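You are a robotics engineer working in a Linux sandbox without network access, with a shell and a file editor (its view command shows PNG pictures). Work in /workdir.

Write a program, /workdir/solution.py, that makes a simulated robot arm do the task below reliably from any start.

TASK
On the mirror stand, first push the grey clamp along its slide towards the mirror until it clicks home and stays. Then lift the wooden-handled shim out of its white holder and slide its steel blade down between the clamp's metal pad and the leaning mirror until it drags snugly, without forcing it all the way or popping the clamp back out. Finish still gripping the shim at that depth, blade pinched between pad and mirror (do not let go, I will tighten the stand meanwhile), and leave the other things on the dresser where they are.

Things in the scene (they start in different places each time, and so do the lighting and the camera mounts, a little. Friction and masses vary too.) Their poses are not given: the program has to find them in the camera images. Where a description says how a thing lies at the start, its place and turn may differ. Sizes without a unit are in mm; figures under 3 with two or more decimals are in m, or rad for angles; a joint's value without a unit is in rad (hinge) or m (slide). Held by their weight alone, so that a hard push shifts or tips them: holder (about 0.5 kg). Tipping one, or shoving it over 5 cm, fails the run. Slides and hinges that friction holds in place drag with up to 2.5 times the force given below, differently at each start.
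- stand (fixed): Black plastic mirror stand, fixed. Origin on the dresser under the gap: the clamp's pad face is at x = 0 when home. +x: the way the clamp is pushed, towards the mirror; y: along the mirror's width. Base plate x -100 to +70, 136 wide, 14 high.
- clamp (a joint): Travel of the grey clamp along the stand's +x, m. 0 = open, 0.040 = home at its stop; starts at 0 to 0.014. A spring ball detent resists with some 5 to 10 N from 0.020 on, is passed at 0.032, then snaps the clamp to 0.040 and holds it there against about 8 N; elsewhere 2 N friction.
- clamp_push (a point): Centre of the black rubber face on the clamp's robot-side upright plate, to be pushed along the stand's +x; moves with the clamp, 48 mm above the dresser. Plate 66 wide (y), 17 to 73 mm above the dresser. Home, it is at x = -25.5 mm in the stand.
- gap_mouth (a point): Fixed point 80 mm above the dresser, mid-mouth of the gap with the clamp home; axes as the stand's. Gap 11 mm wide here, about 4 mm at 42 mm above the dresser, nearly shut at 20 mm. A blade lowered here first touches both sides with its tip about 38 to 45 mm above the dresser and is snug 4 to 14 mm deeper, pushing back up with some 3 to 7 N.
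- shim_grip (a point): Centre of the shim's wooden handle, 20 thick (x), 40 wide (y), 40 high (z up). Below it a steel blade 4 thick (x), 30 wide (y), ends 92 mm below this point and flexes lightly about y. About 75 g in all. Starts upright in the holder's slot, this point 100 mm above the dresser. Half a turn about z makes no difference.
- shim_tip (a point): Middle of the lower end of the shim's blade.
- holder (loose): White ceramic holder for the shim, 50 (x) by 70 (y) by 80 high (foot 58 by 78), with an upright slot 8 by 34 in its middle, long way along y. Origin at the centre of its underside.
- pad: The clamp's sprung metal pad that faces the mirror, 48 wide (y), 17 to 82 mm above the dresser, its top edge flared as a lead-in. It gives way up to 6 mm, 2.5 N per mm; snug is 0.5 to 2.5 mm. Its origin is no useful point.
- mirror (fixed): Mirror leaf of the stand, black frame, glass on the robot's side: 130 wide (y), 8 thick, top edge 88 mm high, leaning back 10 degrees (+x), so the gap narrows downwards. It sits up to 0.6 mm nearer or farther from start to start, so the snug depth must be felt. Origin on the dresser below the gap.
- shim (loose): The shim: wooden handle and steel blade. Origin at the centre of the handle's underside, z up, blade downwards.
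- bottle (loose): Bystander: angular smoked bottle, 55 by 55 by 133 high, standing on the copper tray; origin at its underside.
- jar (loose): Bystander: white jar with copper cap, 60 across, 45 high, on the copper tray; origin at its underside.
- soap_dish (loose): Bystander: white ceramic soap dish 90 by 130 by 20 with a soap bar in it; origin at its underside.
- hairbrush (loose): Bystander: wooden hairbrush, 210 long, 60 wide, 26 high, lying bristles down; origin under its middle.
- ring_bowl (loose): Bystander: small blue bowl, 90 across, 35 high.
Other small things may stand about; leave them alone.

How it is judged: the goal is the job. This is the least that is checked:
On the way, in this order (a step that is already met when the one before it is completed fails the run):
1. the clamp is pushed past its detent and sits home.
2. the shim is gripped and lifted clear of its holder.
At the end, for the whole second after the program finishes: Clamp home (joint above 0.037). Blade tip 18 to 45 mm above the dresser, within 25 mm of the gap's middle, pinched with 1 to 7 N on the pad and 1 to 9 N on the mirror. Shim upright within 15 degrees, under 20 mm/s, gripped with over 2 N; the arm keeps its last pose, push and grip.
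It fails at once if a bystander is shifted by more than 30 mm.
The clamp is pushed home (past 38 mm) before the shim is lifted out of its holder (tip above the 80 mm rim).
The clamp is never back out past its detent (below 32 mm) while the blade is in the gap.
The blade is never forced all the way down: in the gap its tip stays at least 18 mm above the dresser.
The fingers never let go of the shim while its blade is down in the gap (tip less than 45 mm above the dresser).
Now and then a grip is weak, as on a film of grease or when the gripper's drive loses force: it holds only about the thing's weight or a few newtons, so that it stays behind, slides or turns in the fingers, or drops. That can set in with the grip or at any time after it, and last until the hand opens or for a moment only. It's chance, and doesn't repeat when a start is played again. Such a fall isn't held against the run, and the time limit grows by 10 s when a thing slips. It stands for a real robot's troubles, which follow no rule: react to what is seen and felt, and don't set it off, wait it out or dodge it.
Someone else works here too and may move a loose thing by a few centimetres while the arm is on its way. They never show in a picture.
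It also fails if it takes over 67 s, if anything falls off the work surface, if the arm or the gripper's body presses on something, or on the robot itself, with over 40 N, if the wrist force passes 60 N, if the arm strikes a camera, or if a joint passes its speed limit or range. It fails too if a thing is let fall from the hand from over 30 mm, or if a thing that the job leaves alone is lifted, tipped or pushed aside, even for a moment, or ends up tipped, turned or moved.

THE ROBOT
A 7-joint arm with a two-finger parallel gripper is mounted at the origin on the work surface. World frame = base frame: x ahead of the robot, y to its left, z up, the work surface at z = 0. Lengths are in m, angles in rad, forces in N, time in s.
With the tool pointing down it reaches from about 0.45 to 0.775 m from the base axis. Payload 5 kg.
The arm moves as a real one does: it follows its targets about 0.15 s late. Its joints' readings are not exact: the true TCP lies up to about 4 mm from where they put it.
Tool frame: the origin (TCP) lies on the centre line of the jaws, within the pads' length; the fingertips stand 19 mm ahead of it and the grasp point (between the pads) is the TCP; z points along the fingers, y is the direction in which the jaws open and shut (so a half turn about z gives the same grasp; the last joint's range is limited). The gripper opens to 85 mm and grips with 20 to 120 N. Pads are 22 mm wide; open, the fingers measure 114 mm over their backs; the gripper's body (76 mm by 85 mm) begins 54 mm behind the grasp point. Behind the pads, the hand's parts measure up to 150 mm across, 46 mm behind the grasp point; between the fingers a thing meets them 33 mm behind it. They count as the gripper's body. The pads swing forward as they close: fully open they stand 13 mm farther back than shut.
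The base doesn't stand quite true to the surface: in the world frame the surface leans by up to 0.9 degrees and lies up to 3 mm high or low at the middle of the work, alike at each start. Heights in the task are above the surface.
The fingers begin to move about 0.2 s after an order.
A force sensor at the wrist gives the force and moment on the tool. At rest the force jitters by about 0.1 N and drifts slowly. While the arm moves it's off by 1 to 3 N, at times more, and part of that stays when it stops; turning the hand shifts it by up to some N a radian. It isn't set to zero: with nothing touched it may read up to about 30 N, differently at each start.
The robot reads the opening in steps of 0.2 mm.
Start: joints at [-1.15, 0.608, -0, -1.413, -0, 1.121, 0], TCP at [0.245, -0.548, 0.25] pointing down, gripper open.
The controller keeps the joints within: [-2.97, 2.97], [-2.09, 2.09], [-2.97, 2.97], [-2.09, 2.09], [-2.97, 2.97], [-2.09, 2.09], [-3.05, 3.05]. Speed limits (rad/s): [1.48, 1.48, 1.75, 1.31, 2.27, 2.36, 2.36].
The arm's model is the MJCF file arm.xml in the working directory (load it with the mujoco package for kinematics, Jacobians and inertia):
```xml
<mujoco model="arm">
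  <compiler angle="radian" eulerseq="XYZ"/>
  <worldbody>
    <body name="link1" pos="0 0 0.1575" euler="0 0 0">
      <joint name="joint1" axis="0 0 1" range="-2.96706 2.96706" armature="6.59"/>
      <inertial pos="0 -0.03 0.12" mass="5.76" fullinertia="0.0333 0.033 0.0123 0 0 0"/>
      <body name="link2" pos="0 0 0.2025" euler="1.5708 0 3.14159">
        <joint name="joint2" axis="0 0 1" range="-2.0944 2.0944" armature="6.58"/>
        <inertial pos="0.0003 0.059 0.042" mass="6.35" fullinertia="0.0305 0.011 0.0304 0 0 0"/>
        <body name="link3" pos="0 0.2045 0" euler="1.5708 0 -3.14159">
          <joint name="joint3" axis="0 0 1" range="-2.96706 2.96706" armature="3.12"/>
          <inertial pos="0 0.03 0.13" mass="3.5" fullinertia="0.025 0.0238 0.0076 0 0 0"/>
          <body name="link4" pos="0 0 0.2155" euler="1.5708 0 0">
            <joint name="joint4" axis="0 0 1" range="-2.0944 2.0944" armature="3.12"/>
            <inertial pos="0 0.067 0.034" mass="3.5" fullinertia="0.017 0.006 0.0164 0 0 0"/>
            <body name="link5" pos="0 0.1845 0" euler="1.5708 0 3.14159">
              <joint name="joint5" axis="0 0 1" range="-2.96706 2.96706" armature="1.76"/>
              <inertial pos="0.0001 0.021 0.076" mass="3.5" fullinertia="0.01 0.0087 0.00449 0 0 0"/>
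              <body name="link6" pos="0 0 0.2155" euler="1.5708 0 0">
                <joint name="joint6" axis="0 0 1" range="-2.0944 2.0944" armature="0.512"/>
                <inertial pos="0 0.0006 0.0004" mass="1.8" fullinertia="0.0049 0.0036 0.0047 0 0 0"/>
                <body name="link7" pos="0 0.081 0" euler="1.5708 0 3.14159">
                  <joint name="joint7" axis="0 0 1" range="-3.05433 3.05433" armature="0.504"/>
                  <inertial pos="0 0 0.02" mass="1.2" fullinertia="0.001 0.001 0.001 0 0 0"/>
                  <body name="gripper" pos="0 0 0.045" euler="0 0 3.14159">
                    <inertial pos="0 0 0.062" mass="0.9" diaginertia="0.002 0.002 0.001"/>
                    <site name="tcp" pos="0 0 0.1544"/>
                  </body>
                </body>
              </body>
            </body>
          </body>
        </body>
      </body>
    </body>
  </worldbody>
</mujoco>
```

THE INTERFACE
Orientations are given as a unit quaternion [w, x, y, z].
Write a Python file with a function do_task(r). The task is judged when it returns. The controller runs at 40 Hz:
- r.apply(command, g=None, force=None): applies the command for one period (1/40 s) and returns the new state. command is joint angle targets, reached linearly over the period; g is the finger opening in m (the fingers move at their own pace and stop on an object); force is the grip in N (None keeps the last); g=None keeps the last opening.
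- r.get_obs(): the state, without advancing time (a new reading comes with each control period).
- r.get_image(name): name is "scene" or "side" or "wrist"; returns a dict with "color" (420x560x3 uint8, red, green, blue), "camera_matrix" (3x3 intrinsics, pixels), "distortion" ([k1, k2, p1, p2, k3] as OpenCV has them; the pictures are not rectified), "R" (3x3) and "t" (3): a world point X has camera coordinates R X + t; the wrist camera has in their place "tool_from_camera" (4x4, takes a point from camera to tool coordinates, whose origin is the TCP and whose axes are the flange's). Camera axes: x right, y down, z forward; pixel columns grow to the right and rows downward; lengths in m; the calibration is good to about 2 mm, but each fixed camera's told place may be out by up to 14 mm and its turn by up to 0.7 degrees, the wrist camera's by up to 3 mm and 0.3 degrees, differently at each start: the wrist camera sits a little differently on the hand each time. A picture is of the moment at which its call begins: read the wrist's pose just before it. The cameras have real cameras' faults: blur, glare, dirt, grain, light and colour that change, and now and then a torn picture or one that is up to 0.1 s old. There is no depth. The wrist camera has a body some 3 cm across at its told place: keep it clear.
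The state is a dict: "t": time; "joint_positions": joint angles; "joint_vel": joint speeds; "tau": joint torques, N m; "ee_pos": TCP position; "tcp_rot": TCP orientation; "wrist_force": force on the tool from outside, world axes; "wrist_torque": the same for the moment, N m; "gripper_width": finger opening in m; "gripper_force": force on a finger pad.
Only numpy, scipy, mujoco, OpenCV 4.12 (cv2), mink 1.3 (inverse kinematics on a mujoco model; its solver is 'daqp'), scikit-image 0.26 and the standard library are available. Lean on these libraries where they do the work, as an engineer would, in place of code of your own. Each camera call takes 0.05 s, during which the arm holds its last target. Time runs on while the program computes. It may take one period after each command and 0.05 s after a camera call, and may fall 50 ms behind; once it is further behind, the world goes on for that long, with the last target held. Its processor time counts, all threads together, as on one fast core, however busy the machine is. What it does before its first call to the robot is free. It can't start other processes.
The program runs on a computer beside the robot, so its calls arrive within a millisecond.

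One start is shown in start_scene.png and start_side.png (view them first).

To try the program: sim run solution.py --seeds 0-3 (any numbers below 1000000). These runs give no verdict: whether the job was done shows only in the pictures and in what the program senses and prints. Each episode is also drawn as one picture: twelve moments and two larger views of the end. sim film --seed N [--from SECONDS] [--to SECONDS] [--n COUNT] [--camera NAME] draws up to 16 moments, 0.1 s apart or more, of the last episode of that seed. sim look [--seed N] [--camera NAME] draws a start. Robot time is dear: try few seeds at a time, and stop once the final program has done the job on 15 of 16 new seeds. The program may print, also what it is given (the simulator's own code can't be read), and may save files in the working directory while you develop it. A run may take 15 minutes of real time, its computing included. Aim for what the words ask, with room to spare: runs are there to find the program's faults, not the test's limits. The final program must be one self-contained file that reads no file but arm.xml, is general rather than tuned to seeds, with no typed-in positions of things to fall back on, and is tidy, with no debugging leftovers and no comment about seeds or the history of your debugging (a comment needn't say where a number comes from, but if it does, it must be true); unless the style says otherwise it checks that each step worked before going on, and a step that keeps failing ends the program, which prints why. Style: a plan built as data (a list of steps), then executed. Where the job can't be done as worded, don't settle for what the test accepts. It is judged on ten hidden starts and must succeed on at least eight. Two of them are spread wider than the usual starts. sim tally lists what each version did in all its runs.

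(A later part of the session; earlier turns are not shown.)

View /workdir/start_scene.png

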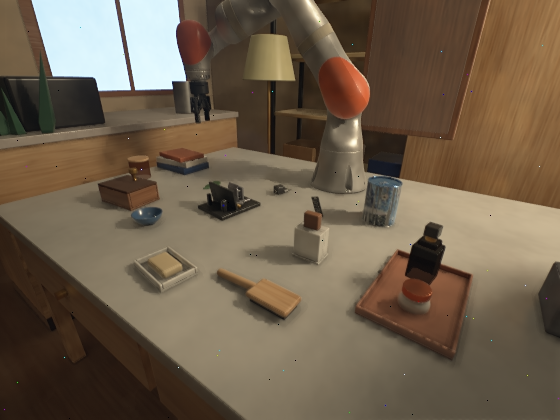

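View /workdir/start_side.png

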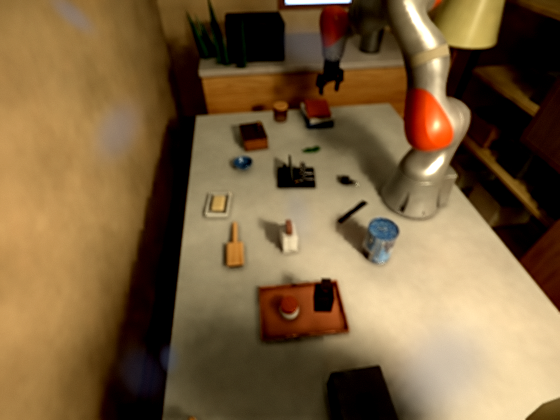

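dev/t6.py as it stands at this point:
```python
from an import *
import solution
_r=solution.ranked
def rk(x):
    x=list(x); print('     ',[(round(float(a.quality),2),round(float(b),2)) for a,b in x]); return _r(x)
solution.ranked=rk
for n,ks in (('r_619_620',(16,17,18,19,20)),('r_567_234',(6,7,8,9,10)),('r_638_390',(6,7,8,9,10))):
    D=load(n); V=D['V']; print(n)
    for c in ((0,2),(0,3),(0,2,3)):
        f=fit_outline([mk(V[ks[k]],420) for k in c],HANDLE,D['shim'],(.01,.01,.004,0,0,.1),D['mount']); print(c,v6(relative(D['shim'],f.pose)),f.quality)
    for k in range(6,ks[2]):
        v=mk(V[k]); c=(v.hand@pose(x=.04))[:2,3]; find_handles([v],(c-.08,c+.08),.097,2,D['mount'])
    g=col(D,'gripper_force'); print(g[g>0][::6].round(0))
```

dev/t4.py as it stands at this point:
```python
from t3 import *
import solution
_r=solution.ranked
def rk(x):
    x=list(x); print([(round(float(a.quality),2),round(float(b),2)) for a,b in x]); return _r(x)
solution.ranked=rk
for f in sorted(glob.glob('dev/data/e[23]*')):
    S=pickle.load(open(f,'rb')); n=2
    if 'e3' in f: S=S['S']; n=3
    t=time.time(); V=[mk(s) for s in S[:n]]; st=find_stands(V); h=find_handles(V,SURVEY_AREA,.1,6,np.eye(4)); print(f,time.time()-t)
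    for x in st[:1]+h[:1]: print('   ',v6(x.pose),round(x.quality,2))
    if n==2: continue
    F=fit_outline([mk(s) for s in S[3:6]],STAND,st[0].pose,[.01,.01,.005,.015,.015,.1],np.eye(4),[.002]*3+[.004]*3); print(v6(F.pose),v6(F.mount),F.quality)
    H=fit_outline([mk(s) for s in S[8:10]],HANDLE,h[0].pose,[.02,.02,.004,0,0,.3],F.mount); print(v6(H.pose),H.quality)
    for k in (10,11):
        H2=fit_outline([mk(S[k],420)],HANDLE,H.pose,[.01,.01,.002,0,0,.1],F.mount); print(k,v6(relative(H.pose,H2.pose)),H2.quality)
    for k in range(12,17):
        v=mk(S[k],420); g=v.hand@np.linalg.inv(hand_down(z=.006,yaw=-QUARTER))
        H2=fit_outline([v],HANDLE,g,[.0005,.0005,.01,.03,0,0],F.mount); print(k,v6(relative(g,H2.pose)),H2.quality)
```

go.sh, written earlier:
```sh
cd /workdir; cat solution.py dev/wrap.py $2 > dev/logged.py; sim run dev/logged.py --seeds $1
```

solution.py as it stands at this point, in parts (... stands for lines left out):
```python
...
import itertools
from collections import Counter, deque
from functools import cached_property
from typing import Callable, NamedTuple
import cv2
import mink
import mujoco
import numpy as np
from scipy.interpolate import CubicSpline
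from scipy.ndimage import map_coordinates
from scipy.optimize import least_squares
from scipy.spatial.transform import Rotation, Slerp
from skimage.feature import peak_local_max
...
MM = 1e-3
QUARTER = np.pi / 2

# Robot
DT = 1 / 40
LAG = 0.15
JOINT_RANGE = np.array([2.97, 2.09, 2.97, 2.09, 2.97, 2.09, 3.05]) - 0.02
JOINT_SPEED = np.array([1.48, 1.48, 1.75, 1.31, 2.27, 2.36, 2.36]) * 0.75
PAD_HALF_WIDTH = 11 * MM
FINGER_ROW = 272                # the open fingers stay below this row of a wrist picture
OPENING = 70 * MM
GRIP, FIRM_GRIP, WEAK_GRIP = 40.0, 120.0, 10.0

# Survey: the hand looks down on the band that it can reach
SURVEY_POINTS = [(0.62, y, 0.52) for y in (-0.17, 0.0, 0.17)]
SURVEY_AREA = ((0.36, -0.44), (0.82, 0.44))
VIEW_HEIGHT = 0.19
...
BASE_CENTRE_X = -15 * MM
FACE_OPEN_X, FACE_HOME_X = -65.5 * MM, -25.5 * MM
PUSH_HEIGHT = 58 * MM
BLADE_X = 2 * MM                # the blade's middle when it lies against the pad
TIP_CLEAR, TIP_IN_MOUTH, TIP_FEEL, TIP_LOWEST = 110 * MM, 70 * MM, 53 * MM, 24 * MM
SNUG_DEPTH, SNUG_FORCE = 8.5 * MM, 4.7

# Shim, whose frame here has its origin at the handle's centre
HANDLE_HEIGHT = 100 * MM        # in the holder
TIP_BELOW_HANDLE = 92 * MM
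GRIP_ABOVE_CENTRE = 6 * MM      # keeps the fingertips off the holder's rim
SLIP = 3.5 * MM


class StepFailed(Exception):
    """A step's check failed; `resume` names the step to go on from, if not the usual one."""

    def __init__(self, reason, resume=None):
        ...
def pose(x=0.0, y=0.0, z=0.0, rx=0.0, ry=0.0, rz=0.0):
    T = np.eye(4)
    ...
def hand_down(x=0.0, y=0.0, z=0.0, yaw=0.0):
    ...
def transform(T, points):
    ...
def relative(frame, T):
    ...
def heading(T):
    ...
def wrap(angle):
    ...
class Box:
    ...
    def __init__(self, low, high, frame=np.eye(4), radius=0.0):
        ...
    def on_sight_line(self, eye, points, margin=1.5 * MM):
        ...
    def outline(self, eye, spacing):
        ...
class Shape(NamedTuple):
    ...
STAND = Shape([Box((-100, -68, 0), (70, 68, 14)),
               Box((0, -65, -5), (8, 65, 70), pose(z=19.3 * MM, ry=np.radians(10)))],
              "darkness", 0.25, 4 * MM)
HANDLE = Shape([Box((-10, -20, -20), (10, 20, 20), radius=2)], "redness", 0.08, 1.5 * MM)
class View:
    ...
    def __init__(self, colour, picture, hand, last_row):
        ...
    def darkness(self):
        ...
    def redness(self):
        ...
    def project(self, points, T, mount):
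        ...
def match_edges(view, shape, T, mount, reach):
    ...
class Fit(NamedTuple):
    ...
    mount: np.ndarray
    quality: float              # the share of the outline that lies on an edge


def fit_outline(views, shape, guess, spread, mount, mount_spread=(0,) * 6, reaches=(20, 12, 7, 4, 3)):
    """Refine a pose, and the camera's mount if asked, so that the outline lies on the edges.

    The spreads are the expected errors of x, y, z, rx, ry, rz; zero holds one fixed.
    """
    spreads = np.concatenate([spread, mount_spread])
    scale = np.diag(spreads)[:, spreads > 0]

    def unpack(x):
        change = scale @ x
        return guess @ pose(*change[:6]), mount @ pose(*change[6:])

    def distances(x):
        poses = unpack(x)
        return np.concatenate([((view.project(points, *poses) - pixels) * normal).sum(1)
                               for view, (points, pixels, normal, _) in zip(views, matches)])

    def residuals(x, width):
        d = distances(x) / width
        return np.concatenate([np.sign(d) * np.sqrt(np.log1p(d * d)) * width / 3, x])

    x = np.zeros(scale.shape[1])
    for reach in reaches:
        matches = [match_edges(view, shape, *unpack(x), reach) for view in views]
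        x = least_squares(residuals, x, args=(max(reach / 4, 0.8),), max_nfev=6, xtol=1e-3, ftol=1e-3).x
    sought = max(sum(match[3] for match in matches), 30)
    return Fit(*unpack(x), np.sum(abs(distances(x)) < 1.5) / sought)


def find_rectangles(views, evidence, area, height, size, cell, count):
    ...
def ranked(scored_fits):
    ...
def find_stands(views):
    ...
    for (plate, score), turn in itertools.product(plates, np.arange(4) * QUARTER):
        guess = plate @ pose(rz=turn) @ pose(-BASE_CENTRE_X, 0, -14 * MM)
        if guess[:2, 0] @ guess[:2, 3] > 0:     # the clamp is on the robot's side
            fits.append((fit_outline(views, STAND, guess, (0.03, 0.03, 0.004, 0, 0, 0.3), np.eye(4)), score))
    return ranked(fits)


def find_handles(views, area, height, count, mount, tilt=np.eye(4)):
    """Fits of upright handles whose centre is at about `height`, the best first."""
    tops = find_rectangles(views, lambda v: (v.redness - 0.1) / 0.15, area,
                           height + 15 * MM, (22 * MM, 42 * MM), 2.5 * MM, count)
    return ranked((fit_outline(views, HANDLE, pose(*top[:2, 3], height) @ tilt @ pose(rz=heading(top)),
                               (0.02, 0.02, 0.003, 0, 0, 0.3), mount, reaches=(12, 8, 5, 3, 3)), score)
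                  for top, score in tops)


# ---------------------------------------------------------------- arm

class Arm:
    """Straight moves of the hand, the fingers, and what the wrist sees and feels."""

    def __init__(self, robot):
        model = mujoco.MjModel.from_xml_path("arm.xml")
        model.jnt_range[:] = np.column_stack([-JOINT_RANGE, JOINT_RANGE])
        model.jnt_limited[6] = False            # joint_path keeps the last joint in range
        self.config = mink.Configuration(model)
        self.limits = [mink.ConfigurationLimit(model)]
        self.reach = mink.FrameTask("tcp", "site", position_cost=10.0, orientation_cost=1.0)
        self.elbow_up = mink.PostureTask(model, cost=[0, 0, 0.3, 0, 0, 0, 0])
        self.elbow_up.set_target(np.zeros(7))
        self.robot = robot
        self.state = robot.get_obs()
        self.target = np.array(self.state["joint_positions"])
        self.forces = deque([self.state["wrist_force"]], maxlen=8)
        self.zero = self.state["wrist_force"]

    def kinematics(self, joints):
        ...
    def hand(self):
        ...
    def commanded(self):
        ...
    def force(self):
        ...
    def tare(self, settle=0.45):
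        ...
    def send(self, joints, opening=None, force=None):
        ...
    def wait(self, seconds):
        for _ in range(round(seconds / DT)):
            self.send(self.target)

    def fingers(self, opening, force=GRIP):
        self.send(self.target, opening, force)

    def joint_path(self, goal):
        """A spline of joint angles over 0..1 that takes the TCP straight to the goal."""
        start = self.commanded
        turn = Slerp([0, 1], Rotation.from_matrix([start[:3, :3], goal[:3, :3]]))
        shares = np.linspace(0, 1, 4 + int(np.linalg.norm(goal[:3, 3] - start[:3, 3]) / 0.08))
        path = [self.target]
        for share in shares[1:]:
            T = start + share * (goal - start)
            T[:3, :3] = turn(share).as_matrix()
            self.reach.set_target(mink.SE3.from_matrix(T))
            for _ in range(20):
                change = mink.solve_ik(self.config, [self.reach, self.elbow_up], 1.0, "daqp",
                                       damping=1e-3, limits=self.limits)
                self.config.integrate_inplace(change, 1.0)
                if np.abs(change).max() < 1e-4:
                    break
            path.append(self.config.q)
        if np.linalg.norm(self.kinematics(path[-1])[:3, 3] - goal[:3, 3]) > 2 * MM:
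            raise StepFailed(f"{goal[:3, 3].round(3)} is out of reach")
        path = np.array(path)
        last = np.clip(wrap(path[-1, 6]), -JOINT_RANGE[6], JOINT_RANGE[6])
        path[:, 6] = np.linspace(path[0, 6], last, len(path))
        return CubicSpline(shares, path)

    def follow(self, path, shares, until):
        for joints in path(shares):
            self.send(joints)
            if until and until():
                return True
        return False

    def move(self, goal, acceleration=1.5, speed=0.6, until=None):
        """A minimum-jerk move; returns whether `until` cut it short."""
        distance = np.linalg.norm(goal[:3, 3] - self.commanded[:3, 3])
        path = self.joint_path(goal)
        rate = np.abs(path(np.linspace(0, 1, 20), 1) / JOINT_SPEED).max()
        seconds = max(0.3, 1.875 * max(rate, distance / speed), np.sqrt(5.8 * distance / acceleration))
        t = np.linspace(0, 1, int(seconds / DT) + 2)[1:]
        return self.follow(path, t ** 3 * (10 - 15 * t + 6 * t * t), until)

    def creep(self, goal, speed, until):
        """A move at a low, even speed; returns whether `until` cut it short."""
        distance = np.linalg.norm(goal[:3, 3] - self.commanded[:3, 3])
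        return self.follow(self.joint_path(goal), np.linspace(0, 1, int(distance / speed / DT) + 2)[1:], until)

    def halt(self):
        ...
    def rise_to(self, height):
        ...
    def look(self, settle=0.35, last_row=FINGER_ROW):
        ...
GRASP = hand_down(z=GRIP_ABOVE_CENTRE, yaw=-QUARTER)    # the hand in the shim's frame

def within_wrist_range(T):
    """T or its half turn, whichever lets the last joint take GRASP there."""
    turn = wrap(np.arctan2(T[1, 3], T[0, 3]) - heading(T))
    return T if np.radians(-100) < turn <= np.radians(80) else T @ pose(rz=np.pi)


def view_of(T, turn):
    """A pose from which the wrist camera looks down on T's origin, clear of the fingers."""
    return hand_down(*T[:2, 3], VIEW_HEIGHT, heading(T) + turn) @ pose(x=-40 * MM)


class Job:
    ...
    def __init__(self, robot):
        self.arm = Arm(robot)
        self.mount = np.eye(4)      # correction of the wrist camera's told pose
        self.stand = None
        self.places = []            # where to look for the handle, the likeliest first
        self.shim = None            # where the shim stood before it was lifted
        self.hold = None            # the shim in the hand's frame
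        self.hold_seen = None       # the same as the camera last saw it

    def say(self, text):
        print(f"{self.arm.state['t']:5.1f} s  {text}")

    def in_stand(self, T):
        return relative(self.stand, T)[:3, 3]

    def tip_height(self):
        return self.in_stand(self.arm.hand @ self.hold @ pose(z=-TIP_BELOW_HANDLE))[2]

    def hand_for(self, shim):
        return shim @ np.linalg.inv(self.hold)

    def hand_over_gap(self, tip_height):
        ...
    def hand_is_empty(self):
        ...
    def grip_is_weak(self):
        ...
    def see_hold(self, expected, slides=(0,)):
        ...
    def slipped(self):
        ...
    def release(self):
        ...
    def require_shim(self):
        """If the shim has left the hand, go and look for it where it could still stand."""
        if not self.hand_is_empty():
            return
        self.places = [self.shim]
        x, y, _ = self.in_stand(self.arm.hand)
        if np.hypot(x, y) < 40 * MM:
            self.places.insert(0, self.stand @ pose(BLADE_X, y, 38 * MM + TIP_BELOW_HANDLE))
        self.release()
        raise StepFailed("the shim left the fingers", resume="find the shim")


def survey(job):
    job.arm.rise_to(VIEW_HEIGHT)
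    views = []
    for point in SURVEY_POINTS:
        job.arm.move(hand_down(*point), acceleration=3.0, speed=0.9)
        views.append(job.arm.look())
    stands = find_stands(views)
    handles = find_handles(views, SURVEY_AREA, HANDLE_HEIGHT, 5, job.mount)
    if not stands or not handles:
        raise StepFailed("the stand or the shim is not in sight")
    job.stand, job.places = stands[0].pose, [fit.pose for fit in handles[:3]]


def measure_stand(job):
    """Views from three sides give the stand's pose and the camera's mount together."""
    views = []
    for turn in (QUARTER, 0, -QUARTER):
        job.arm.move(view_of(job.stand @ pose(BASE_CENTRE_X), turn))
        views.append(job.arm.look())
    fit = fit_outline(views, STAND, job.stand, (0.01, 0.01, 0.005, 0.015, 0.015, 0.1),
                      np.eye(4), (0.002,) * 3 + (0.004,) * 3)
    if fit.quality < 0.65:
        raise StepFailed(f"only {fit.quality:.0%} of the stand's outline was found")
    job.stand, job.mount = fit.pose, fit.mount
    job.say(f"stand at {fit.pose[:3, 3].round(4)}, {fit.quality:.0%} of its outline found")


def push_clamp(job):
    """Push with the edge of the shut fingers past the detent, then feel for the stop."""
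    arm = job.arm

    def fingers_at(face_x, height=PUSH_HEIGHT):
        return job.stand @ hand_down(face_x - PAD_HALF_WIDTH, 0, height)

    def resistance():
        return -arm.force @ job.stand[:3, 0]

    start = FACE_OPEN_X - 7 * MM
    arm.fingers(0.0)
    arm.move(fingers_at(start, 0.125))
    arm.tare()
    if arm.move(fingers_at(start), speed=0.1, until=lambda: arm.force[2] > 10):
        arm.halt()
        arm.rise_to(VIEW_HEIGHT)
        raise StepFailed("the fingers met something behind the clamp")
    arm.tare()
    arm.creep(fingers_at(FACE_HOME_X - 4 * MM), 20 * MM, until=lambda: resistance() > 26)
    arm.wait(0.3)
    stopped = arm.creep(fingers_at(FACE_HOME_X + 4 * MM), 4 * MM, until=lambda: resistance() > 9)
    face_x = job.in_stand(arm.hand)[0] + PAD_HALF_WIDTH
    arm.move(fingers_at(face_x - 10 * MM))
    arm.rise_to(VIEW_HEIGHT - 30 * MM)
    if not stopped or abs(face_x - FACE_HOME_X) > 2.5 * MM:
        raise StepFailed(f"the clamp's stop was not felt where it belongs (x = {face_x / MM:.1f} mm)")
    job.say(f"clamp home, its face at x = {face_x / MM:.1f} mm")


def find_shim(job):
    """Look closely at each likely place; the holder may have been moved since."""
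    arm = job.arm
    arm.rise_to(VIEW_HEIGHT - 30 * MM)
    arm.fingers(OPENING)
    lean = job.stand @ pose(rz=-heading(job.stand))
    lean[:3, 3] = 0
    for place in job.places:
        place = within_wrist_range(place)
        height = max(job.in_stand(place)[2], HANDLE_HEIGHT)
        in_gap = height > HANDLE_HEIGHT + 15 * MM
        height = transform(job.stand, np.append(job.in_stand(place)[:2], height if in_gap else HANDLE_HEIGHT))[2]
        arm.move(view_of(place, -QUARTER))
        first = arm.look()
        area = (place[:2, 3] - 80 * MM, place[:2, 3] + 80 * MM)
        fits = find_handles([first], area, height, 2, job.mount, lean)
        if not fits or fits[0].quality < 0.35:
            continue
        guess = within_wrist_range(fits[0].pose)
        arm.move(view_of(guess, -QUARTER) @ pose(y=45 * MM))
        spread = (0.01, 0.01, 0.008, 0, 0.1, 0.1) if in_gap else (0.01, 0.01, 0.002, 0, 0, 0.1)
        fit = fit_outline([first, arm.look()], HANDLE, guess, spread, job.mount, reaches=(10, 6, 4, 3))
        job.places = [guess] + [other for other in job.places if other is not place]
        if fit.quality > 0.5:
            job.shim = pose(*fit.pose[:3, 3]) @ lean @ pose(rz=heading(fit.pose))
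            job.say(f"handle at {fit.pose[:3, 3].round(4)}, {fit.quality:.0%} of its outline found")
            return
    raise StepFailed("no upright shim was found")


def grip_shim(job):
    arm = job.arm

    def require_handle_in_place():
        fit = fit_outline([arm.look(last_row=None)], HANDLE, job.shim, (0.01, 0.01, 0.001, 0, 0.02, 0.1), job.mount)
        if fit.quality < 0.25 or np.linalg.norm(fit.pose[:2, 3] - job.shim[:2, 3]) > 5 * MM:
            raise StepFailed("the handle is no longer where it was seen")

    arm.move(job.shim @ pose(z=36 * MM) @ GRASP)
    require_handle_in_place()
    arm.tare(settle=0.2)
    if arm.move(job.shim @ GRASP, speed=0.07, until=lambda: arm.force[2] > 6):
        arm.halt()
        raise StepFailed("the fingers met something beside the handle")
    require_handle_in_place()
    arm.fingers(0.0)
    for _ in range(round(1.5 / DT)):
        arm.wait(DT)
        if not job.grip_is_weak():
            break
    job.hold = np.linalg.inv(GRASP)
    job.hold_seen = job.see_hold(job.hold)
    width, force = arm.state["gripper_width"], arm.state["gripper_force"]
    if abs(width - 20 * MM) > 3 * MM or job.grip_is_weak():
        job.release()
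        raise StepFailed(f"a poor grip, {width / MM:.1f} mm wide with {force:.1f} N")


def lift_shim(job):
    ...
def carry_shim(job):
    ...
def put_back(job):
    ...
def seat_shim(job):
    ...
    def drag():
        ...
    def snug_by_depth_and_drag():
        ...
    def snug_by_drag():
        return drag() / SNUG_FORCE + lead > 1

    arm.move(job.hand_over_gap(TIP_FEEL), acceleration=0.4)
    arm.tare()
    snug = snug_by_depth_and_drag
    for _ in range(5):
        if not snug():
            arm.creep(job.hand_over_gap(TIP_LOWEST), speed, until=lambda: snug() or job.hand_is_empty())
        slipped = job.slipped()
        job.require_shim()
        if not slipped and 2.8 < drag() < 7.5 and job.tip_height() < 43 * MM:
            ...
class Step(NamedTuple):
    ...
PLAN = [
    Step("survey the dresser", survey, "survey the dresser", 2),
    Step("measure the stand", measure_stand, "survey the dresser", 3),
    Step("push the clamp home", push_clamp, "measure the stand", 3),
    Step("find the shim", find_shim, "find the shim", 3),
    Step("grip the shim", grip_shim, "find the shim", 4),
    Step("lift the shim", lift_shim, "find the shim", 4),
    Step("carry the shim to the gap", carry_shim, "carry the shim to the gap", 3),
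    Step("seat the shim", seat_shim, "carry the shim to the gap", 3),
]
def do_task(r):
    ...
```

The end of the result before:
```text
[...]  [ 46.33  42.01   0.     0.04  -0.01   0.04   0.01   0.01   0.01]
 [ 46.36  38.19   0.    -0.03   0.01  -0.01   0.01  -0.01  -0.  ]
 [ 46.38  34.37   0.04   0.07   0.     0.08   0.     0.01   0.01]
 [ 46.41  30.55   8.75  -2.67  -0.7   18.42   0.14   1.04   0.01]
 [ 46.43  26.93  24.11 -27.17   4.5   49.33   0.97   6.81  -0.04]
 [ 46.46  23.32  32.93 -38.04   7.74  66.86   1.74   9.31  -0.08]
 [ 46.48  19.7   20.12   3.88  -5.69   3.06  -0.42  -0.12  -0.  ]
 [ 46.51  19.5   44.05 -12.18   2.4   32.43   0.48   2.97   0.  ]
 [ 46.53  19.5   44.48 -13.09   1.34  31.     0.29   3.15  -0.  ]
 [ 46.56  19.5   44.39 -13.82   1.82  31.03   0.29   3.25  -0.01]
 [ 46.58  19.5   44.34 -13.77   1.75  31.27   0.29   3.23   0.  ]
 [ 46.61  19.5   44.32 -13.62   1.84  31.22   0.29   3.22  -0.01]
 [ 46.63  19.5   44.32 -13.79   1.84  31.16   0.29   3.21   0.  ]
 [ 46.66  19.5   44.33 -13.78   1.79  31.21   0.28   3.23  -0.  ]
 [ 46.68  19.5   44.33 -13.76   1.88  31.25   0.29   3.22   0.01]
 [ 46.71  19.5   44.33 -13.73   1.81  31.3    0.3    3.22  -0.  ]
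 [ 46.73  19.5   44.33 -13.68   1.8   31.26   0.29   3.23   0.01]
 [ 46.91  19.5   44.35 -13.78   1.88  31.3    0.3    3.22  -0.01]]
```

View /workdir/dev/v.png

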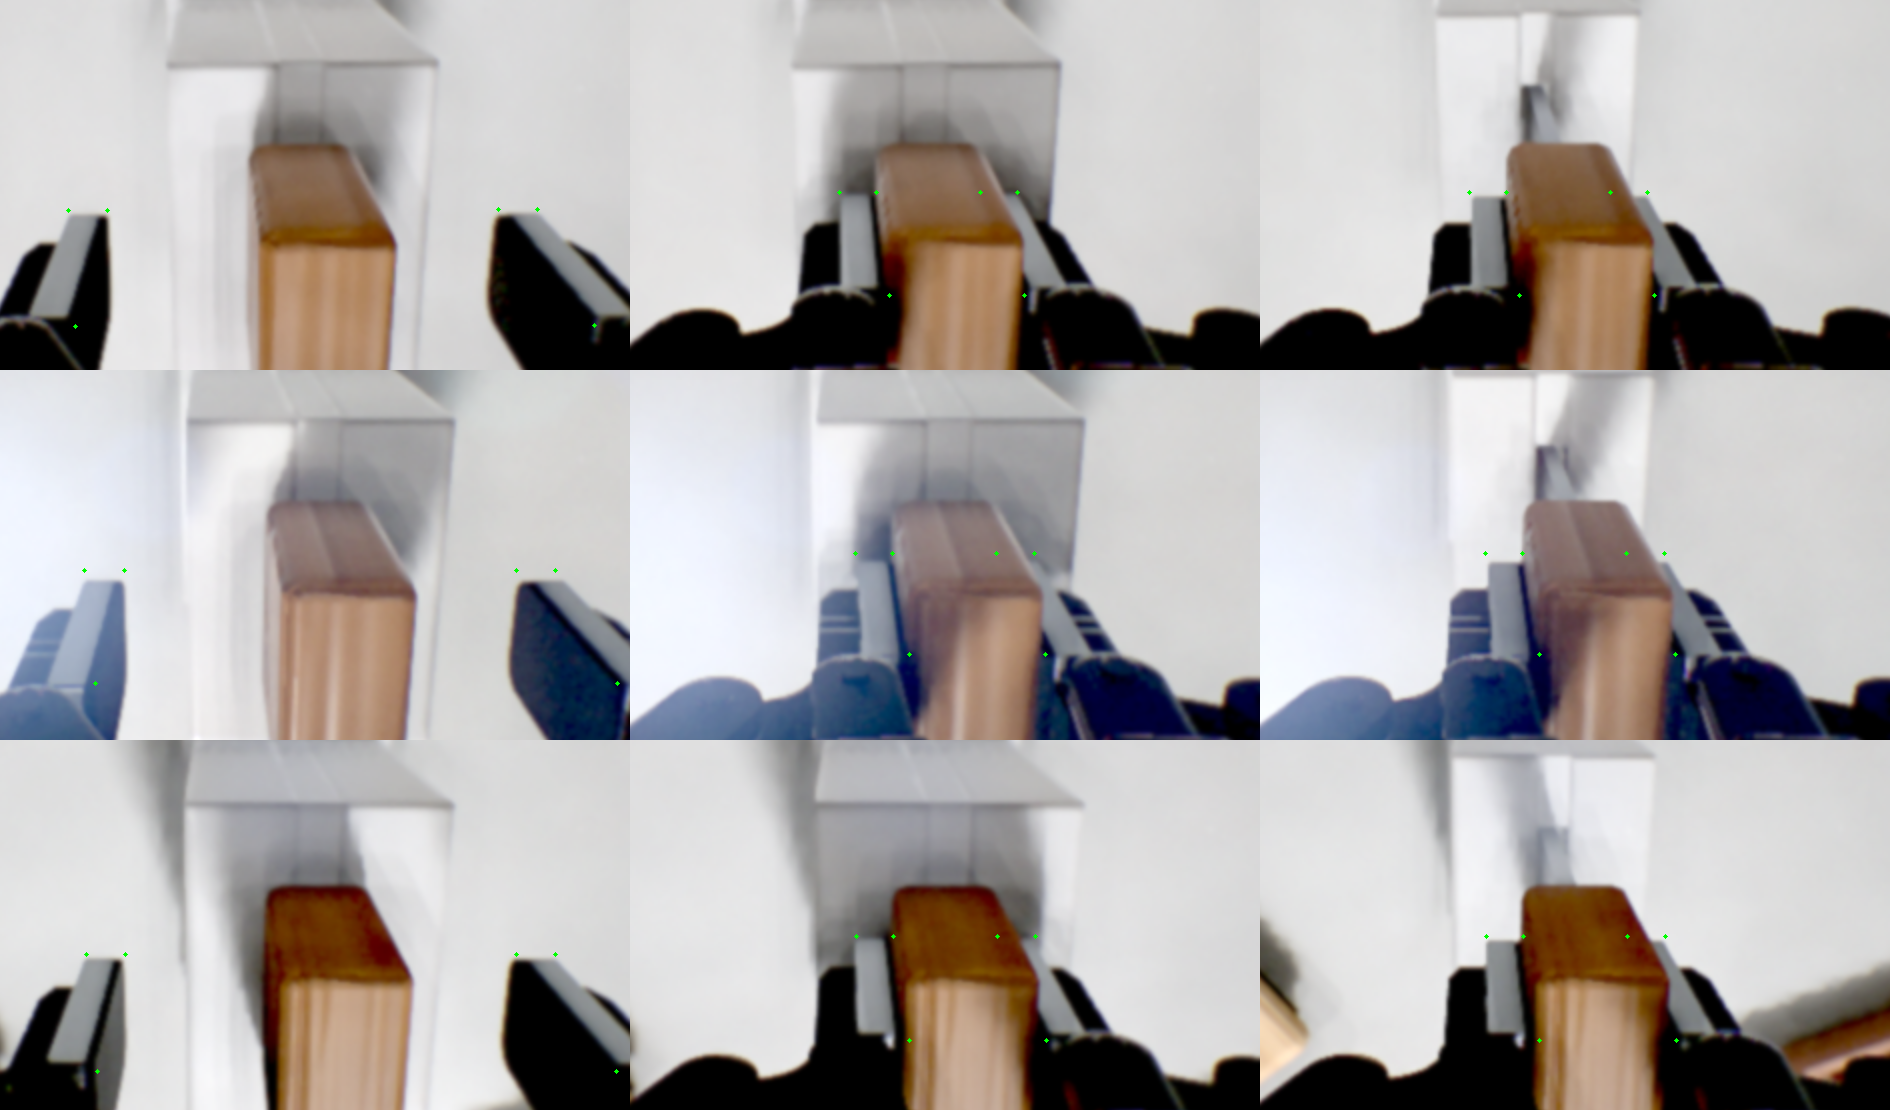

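```bash
cd /workdir; python - <<'EOF'
s=open('solution.py').read()
s=s.replace('''    The spreads are the expected errors of x, y, z, rx, ry, rz; zero holds one fixed.
''','''    The spreads are the expected errors of x, y, z, rx, ry, rz; zero holds one fixed.
    The last unknown is how many pixels blur and shading move all edges inwards.
''')
s=s.replace("change = scale @ x\n","change = scale @ x[:-1]\n").replace("((view.project(points, *poses) - pixels) * normal).sum(1)\n","((view.project(points, *poses) - pixels) * normal).sum(1) - x[-1]\n").replace("x = np.zeros(scale.shape[1])","x = np.zeros(scale.shape[1] + 1)")
open('solution.py','w').write(s)
EOF
python dev/t6.py | grep -v '^ \|^\['; python dev/t4.py | grep -v '^\[(\|^ '
```

```text
r_619_620
(0, 2) [-0.46  0.13  2.46  0.   -0.    1.02] 0.7785234899328859
(0, 3) [-0.29 -0.19  3.43  0.   -0.    0.73] 0.8145695364238411
(0, 2, 3) [-0.39 -0.26  3.47  0.   -0.    0.96] 0.7685589519650655
r_567_234
(0, 2) [-1.21  1.32 -0.64  0.   -0.    0.  ] 0.7466666666666667
(0, 3) [-0.69 -0.1   1.39  0.   -0.    0.12] 0.6907894736842105
(0, 2, 3) [-0.62 -0.21  1.49  0.   -0.    0.41] 0.7217391304347827
r_638_390
(0, 2) [-0.33 -0.14  1.27  0.   -0.    0.42] 0.9866666666666667
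(0, 3) [-0.34 -0.03  1.25 -0.   -0.    0.5 ] 0.8947368421052632
(0, 2, 3) [-0.35 -0.01  1.24  0.   -0.    0.48] 0.9304347826086956
dev/data/e2_520_372.pkl 0.6086747646331787
dev/data/e2_520_616.pkl 0.577141523361206
dev/data/e2_540_720.pkl 0.612797737121582
dev/data/e2_656_400.pkl 0.6566894054412842
dev/data/e3_504_616.pkl 0.7840631008148193
[517.02 127.57  -1.    -0.21  -0.03  -4.4 ] [ 0.57 -0.6  -0.06  0.02  0.03  0.  ] 0.9519650655021834
[543.57 -54.9  100.48   0.     0.    -9.15] 0.9577464788732394
10 [-0.56  0.99  0.18  0.    0.    0.65] 0.9746835443037974
11 [-0.71  0.82  0.94  0.    0.    0.75] 0.8375
12 [-0.21 -0.03  3.82  0.1  -0.    0.  ] 0.3625
13 [-0.21 -0.09  3.47 -0.32  0.    0.  ] 0.4
14 [-0.26 -0.11  3.16 -0.43  0.   -0.  ] 0.475
15 [-0.36 -0.06  2.12  0.05 -0.    0.  ] 0.4875
16 [-0.36 -0.08  2.28  0.24 -0.   -0.  ] 0.55
dev/data/e3_512_368.pkl 0.7440214157104492
[ 525.49 -125.77   -1.88   -0.3    -0.02    8.95] [ 0.48  1.17  0.5  -0.1   0.02  0.01] 0.9826839826839827
[515.82  91.78  96.75   0.     0.    -1.04] 0.7323943661971831
10 [-0.23  0.17 -0.22  0.    0.    0.61] 0.7272727272727273
11 [-0.42  0.2  -0.27  0.    0.    0.36] 0.7215189873417721
12 [ 0.26  0.09  0.96 -0.1  -0.    0.  ] 0.45
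13 [0.25 0.19 1.09 0.38 0.   0.  ] 0.5316455696202531
14 [ 0.01  0.05  2.15 -0.18  0.   -0.  ] 0.5
15 [-0.02  0.03  2.46 -0.21 -0.   -0.  ] 0.6
16 [-0.01  0.04  2.22 -0.04  0.    0.  ] 0.5375
dev/data/e3_656_396.pkl 0.7450006008148193
[ 669.95 -104.     -1.31   -0.5     0.09  -10.25] [ 1.63 -0.74  0.07  0.03  0.1   0.01] 0.9572649572649573
[493.11 244.42  96.71   0.     0.    18.89] 0.8156028368794326
10 [-0.39  0.35 -0.11  0.    0.    0.34] 0.7662337662337663
11 [-0.48  1.69 -0.02  0.    0.   -0.06] 0.4875
12 [ 0.07  0.05  3.44 -0.13 -0.    0.  ] 0.35
13 [-0.01  0.03  3.03 -0.25 -0.   -0.  ] 0.5375
14 [-0.09  0.05  1.98  0.22  0.   -0.  ] 0.5
15 [-0.05  0.09  1.94  0.17 -0.    0.  ] 0.5125
16 [-0.02  0.06  1.9   0.22 -0.   -0.  ] 0.45
```

```bash
cd /workdir; python - <<'EOF'
s=open('solution.py').read()
def rep(a,b):
    global s
    assert a in s,a
    s=s.replace(a,b)
rep("GRIP_ABOVE_CENTRE = 6 * MM ","GRIP_ABOVE_CENTRE = 10 * MM")
rep("2.36, 2.36]) * 0.75","2.36, 2.36]) * 0.85")
rep('''        self.reach = mink.FrameTask("tcp", "site", position_cost=10.0, orientation_cost=1.0)''','''        # Place outweighs turn, so close to the base the hand tilts a little to reach.
        self.reach = mink.FrameTask("tcp", "site", position_cost=40.0, orientation_cost=1.0)''')
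rep('''    def joint_path(self, goal):
        """A spline of joint angles over 0..1 that takes the TCP straight to the goal."""''','''    def joint_path(self, goal, straight=True):
        """A spline of joint angles over 0..1, straight for the TCP or else for the joints."""''')
rep("np.linspace(0, 1, 4 + int(np.linalg.norm(goal[:3, 3] - start[:3, 3]) / 0.08))","np.linspace(0, 1, 6)")
rep("        return CubicSpline(shares, path)","        return CubicSpline(shares, path) if straight else CubicSpline([0, 1], path[[0, -1]])")
rep("        for joints in path(shares):","        for joints in np.clip(path(shares), -JOINT_RANGE, JOINT_RANGE):")
a=s.index("    def move(self"); b=s.index("    def creep(")
s=s[:a]+'''    def move(self, goal, acceleration=2.0, speed=0.8, until=None, straight=True):
        """A minimum-jerk move; returns whether `until` cut it short."""
        distance = np.linalg.norm(goal[:3, 3] - self.commanded[:3, 3])
        path = self.joint_path(goal, straight)
        rates = np.abs(np.diff(path(minimum_jerk(40)), axis=0)) * 40 / JOINT_SPEED
        seconds = max(0.3, rates.max(), 1.875 * distance / speed, np.sqrt(5.8 * distance / acceleration))
        return self.follow(path, minimum_jerk(int(seconds / DT) + 1), until)

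'''+s[b:]
rep('''class Arm:''','''def minimum_jerk(steps):
    t = np.linspace(0, 1, steps + 1)[1:]
    return t ** 3 * (10 - 15 * t + 6 * t * t)


class Arm:''')
rep("job.arm.move(hand_down(*point), acceleration=3.0, speed=0.9)","job.arm.move(hand_down(*point), acceleration=3.0, straight=False)")
rep("job.arm.move(view_of(job.stand @ pose(BASE_CENTRE_X), turn))","centre = job.stand @ pose(BASE_CENTRE_X)\n        job.arm.move(hand_over(centre, turn) @ pose(x=-40 * MM), straight=False)")
a=s.index("def view_of"); b=s.index("class Job")
s=s[:a]+'''def hand_over(T, turn):
    return hand_down(*T[:2, 3], VIEW_HEIGHT, heading(T) + turn)


'''+s[b:]
a=s.index("def find_shim"); b=s.index("    arm.fingers(0.0)\n    for _ in range(round(1.5")
s=s[:a]+'''def find_shim(job):
    """Look straight down on each likely place; the holder may have been moved since."""
    arm = job.arm
    arm.rise_to(VIEW_HEIGHT - 30 * MM)
    arm.fingers(OPENING)
    for place in job.places:
        for _ in range(3):
            place = within_wrist_range(place)
            arm.move(hand_over(place, -QUARTER) @ pose(*-job.camera_offset))
            job.top_view = arm.look()
            x, y, _ = job.in_stand(place)
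            height = transform(job.stand, np.array([x, y, HANDLE_IN_GAP if job.at_gap(place) else HANDLE_IN_HOLDER]))[2]
            area = (place[:2, 3] - 70 * MM, place[:2, 3] + 70 * MM)
            fits = find_handles([job.top_view], area, height, 2, job.mount)
            if not fits or fits[0].quality < 0.35:
                break
            fit = fits[0]
            if fit.quality > 0.6:
                job.shim = job.upright(within_wrist_range(fit.pose))
                job.places = [job.shim] + job.places
                return
            if np.linalg.norm(fit.pose[:2, 3] - place[:2, 3]) < 10 * MM:
                place = fit.pose @ pose(y=25 * MM)      # away from any glare
            else:
                place = fit.pose
    raise StepFailed("no upright shim was found")


def grip_shim(job):
    """Refit the handle from just above it and again from around it, then close the fingers."""
    arm = job.arm
    views = [job.top_view]
    spread = (0.005, 0.005, 0.01, 0.05, 0.1, 0.05) if job.at_gap(job.shim) else (0.005, 0.005, 0.004, 0, 0, 0.05)

    def refit():
        views.append(arm.look(last_row=None))
        fit = fit_outline(views, HANDLE, job.shim, spread, job.mount, reaches=(12, 7, 4, 3))
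        latest = fit_outline(views[-1:], HANDLE, fit.pose, (0.01, 0.01, 0, 0, 0, 0.1), job.mount)
        if latest.quality < 0.3 or np.linalg.norm(latest.pose[:3, 3] - fit.pose[:3, 3]) > 4 * MM:
            raise StepFailed("the handle is no longer where it was seen")
        return job.upright(fit.pose)

    arm.move(job.shim @ pose(z=34 * MM) @ GRASP)
    job.shim = refit()
    arm.tare(settle=0.1)
    if arm.move(job.shim @ GRASP, speed=0.07, until=lambda: arm.force[2] > 6):
        arm.halt()
        raise StepFailed("the fingers met something beside the handle")
    seen = refit()
    if np.linalg.norm(seen[:3, 3] - job.shim[:3, 3]) > 1.5 * MM:
        job.shim = seen
        arm.move(job.shim @ GRASP)
    job.say(f"handle at {job.shim[:3, 3].round(4)}")
'''+s[b:]
rep('''    def tip_height(self):''','''    def at_gap(self, T):
        return np.linalg.norm(self.in_stand(T)[:2]) < 40 * MM

    def upright(self, T):
        """T's place and heading, standing square on the dresser as the stand does."""
        square = self.stand @ pose(rz=heading(T) - heading(self.stand))
        square[:3, 3] = T[:3, 3]
        return square

    def tip_height(self):''')
rep('''        x, y, _ = self.in_stand(self.arm.hand)
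        if np.hypot(x, y) < 40 * MM:
            self.places.insert(0, self.stand @ pose(BLADE_X, y, 38 * MM + TIP_BELOW_HANDLE))
''','''        if self.at_gap(self.arm.hand):
            self.places.insert(0, self.stand)
''')
rep("HANDLE_HEIGHT = 100 * MM        # in the holder","HANDLE_IN_HOLDER, HANDLE_IN_GAP = 100 * MM, 130 * MM    # its heights, standing free")
rep("SURVEY_AREA, HANDLE_HEIGHT, 5","SURVEY_AREA, HANDLE_IN_HOLDER, 5")
rep("        self.stand = None\n","        self.camera_offset = None   # its x and y on the hand\n        self.stand = None\n")
rep("        self.shim = None  ","        self.top_view = None        # of the handle\n        self.shim = None  ")
rep("    job.stand, job.mount = fit.pose, fit.mount\n","    job.stand, job.mount = fit.pose, fit.mount\n    job.camera_offset = relative(views[0].hand, views[0].camera)[:2, 3]\n")
rep("count, mount, tilt=np.eye(4)):","count, mount):")
rep("pose(*top[:2, 3], height) @ tilt @ pose(rz=heading(top)),","top @ pose(z=-15 * MM),")
rep("job.tip_height() < 43 * MM","job.tip_height() < 44 * MM")
open('solution.py','w').write(s)
EOF
sh dev/go.sh 8-10
```

```text
seed 8: ran (36.13 s, 0.63 s of it while the program computed)
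  peaks (forces smoothed over 0.04 s; joint_speed as a share of its limit): {'wrist_N': 14.84, 'joint_speed': 0.84}
  printed:
     11.1 s  stand at [ 0.469   0.1126 -0.0015], 88% of its outline found
     20.0 s  clamp home, its face at x = -24.2 mm
     24.3 s  handle at [ 0.4975 -0.1227  0.1013]
     34.6 s  snug: tip 34.0 mm high, 8.6 mm past first touch, drag 4.8 N, grip 39.7 N
     34.6 s  done, holding the shim
    dev/data/r_469_612.pkl
seed 9: ran (43.64 s, 0.67 s of it while the program computed)
  peaks (forces smoothed over 0.04 s; joint_speed as a share of its limit): {'wrist_N': 17.64, 'joint_speed': 0.84}
  printed:
     11.2 s  stand at [ 0.5678 -0.2652  0.002 ], 86% of its outline found
     20.1 s  clamp home, its face at x = -24.1 mm
     25.4 s  handle at [0.5015 0.0989 0.0997]
     27.3 s  could not grip the shim: a poor grip, 19.9 mm wide with 4.9 N
     31.1 s  handle at [0.5016 0.0988 0.1   ]
     42.1 s  snug: tip 32.2 mm high, 8.5 mm past first touch, drag 5.1 N, grip 39.5 N
     42.1 s  done, holding the shim
    dev/data/r_567_234.pkl
seed 10: ran (35.18 s, 0.63 s of it while the program computed)
  peaks (forces smoothed over 0.04 s; joint_speed as a share of its limit): {'wrist_N': 17.26, 'joint_speed': 0.83}
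  printed:
     10.4 s  stand at [ 0.6196  0.1207 -0.0047], 88% of its outline found
     19.1 s  clamp home, its face at x = -24.5 mm
     22.8 s  handle at [ 0.6411 -0.1719  0.0992]
     33.6 s  snug: tip 31.8 mm high, 7.9 mm past first touch, drag 5.2 N, grip 39.6 N
     33.6 s  done, holding the shim
    dev/data/r_619_620.pkl
seed 8 drawn, picture: /workdir/pics/film_15_8.png
seed 9 drawn, picture: /workdir/pics/film_15_9.png
seed 10 drawn, picture: /workdir/pics/film_15_10.png
3 run
```

View /workdir/pics/film_15_8.png

```bash
cd /workdir; sh dev/go.sh 12-17 | grep -v drawn
```

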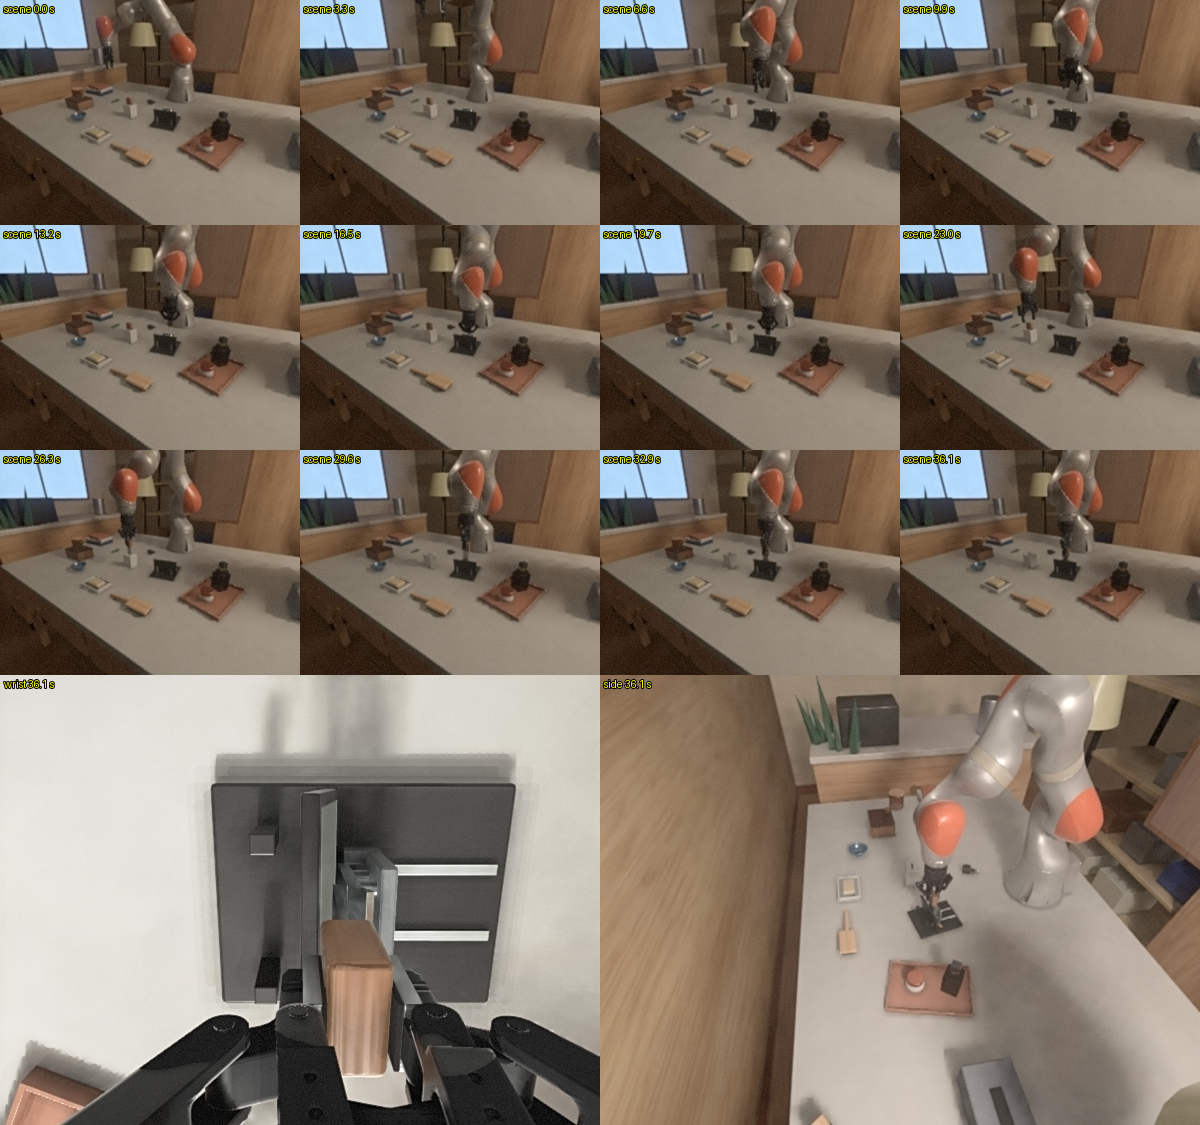

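```text
seed 12: ran (37.78 s, 0.7 s of it while the program computed)
  peaks (forces smoothed over 0.04 s; joint_speed as a share of its limit): {'wrist_N': 16.53, 'joint_speed': 0.83}
  printed:
     10.8 s  stand at [ 0.654  -0.1581  0.0007], 97% of its outline found
     19.6 s  clamp home, its face at x = -24.4 mm
     24.8 s  handle at [0.6088 0.2784 0.0986]
     36.2 s  snug: tip 30.7 mm high, 8.9 mm past first touch, drag 4.9 N, grip 39.6 N
     36.2 s  done, holding the shim
    dev/data/r_653_341.pkl
seed 13: ran (38.0 s, 0.7 s of it while the program computed)
  peaks (forces smoothed over 0.04 s; joint_speed as a share of its limit): {'wrist_N': 20.0, 'joint_speed': 0.83}
  printed:
     11.1 s  stand at [ 0.5247 -0.2432  0.0023], 92% of its outline found
     19.9 s  clamp home, its face at x = -24.4 mm
     25.2 s  handle at [0.6316 0.0841 0.1001]
     36.5 s  snug: tip 30.2 mm high, 9.3 mm past first touch, drag 3.6 N, grip 27.3 N
     36.5 s  done, holding the shim
    dev/data/r_524_256.pkl
seed 14: ran (37.23 s, 0.68 s of it while the program computed)
  peaks (forces smoothed over 0.04 s; joint_speed as a share of its limit): {'wrist_N': 16.81, 'joint_speed': 0.83}
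  printed:
     11.3 s  stand at [ 5.364e-01 -1.507e-01  1.000e-04], 97% of its outline found
     20.2 s  clamp home, its face at x = -24.2 mm
     25.1 s  handle at [0.6622 0.0725 0.0987]
     35.7 s  snug: tip 33.1 mm high, 9.3 mm past first touch, drag 4.8 N, grip 39.6 N
     35.7 s  done, holding the shim
    dev/data/r_536_349.pkl
seed 15: ran (35.85 s, 0.7 s of it while the program computed)
  peaks (forces smoothed over 0.04 s; joint_speed as a share of its limit): {'wrist_N': 19.73, 'joint_speed': 0.83}
  printed:
     10.7 s  stand at [ 0.5468  0.2176 -0.0015], 94% of its outline found
     19.4 s  clamp home, its face at x = -24.4 mm
     23.2 s  handle at [ 0.5535 -0.0722  0.1011]
     34.3 s  snug: tip 30.7 mm high, 8.6 mm past first touch, drag 5.2 N, grip 39.6 N
     34.3 s  done, holding the shim
    dev/data/r_546_717.pkl
seed 16: ran (37.48 s, 0.68 s of it while the program computed)
  peaks (forces smoothed over 0.04 s; joint_speed as a share of its limit): {'wrist_N': 17.02, 'joint_speed': 0.83}
  printed:
     11.2 s  stand at [ 0.5059 -0.2424  0.0024], 95% of its outline found
     20.1 s  clamp home, its face at x = -24.4 mm
     24.9 s  handle at [0.5299 0.1854 0.0999]
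     35.9 s  snug: tip 32.0 mm high, 8.2 mm past first touch, drag 4.7 N, grip 39.6 N
     35.9 s  done, holding the shim
    dev/data/r_505_257.pkl
seed 17: ran (34.43 s, 0.66 s of it while the program computed)
  peaks (forces smoothed over 0.04 s; joint_speed as a share of its limit): {'wrist_N': 16.79, 'joint_speed': 0.82}
  printed:
     10.4 s  stand at [ 0.6304  0.1623 -0.0028], 97% of its outline found
     19.2 s  clamp home, its face at x = -24.0 mm
     23.0 s  handle at [ 0.6463 -0.1769  0.1019]
     32.9 s  snug: tip 36.7 mm high, 8.5 mm past first touch, drag 4.4 N, grip 39.7 N
     32.9 s  done, holding the shim
    dev/data/r_630_662.pkl
6 run
```

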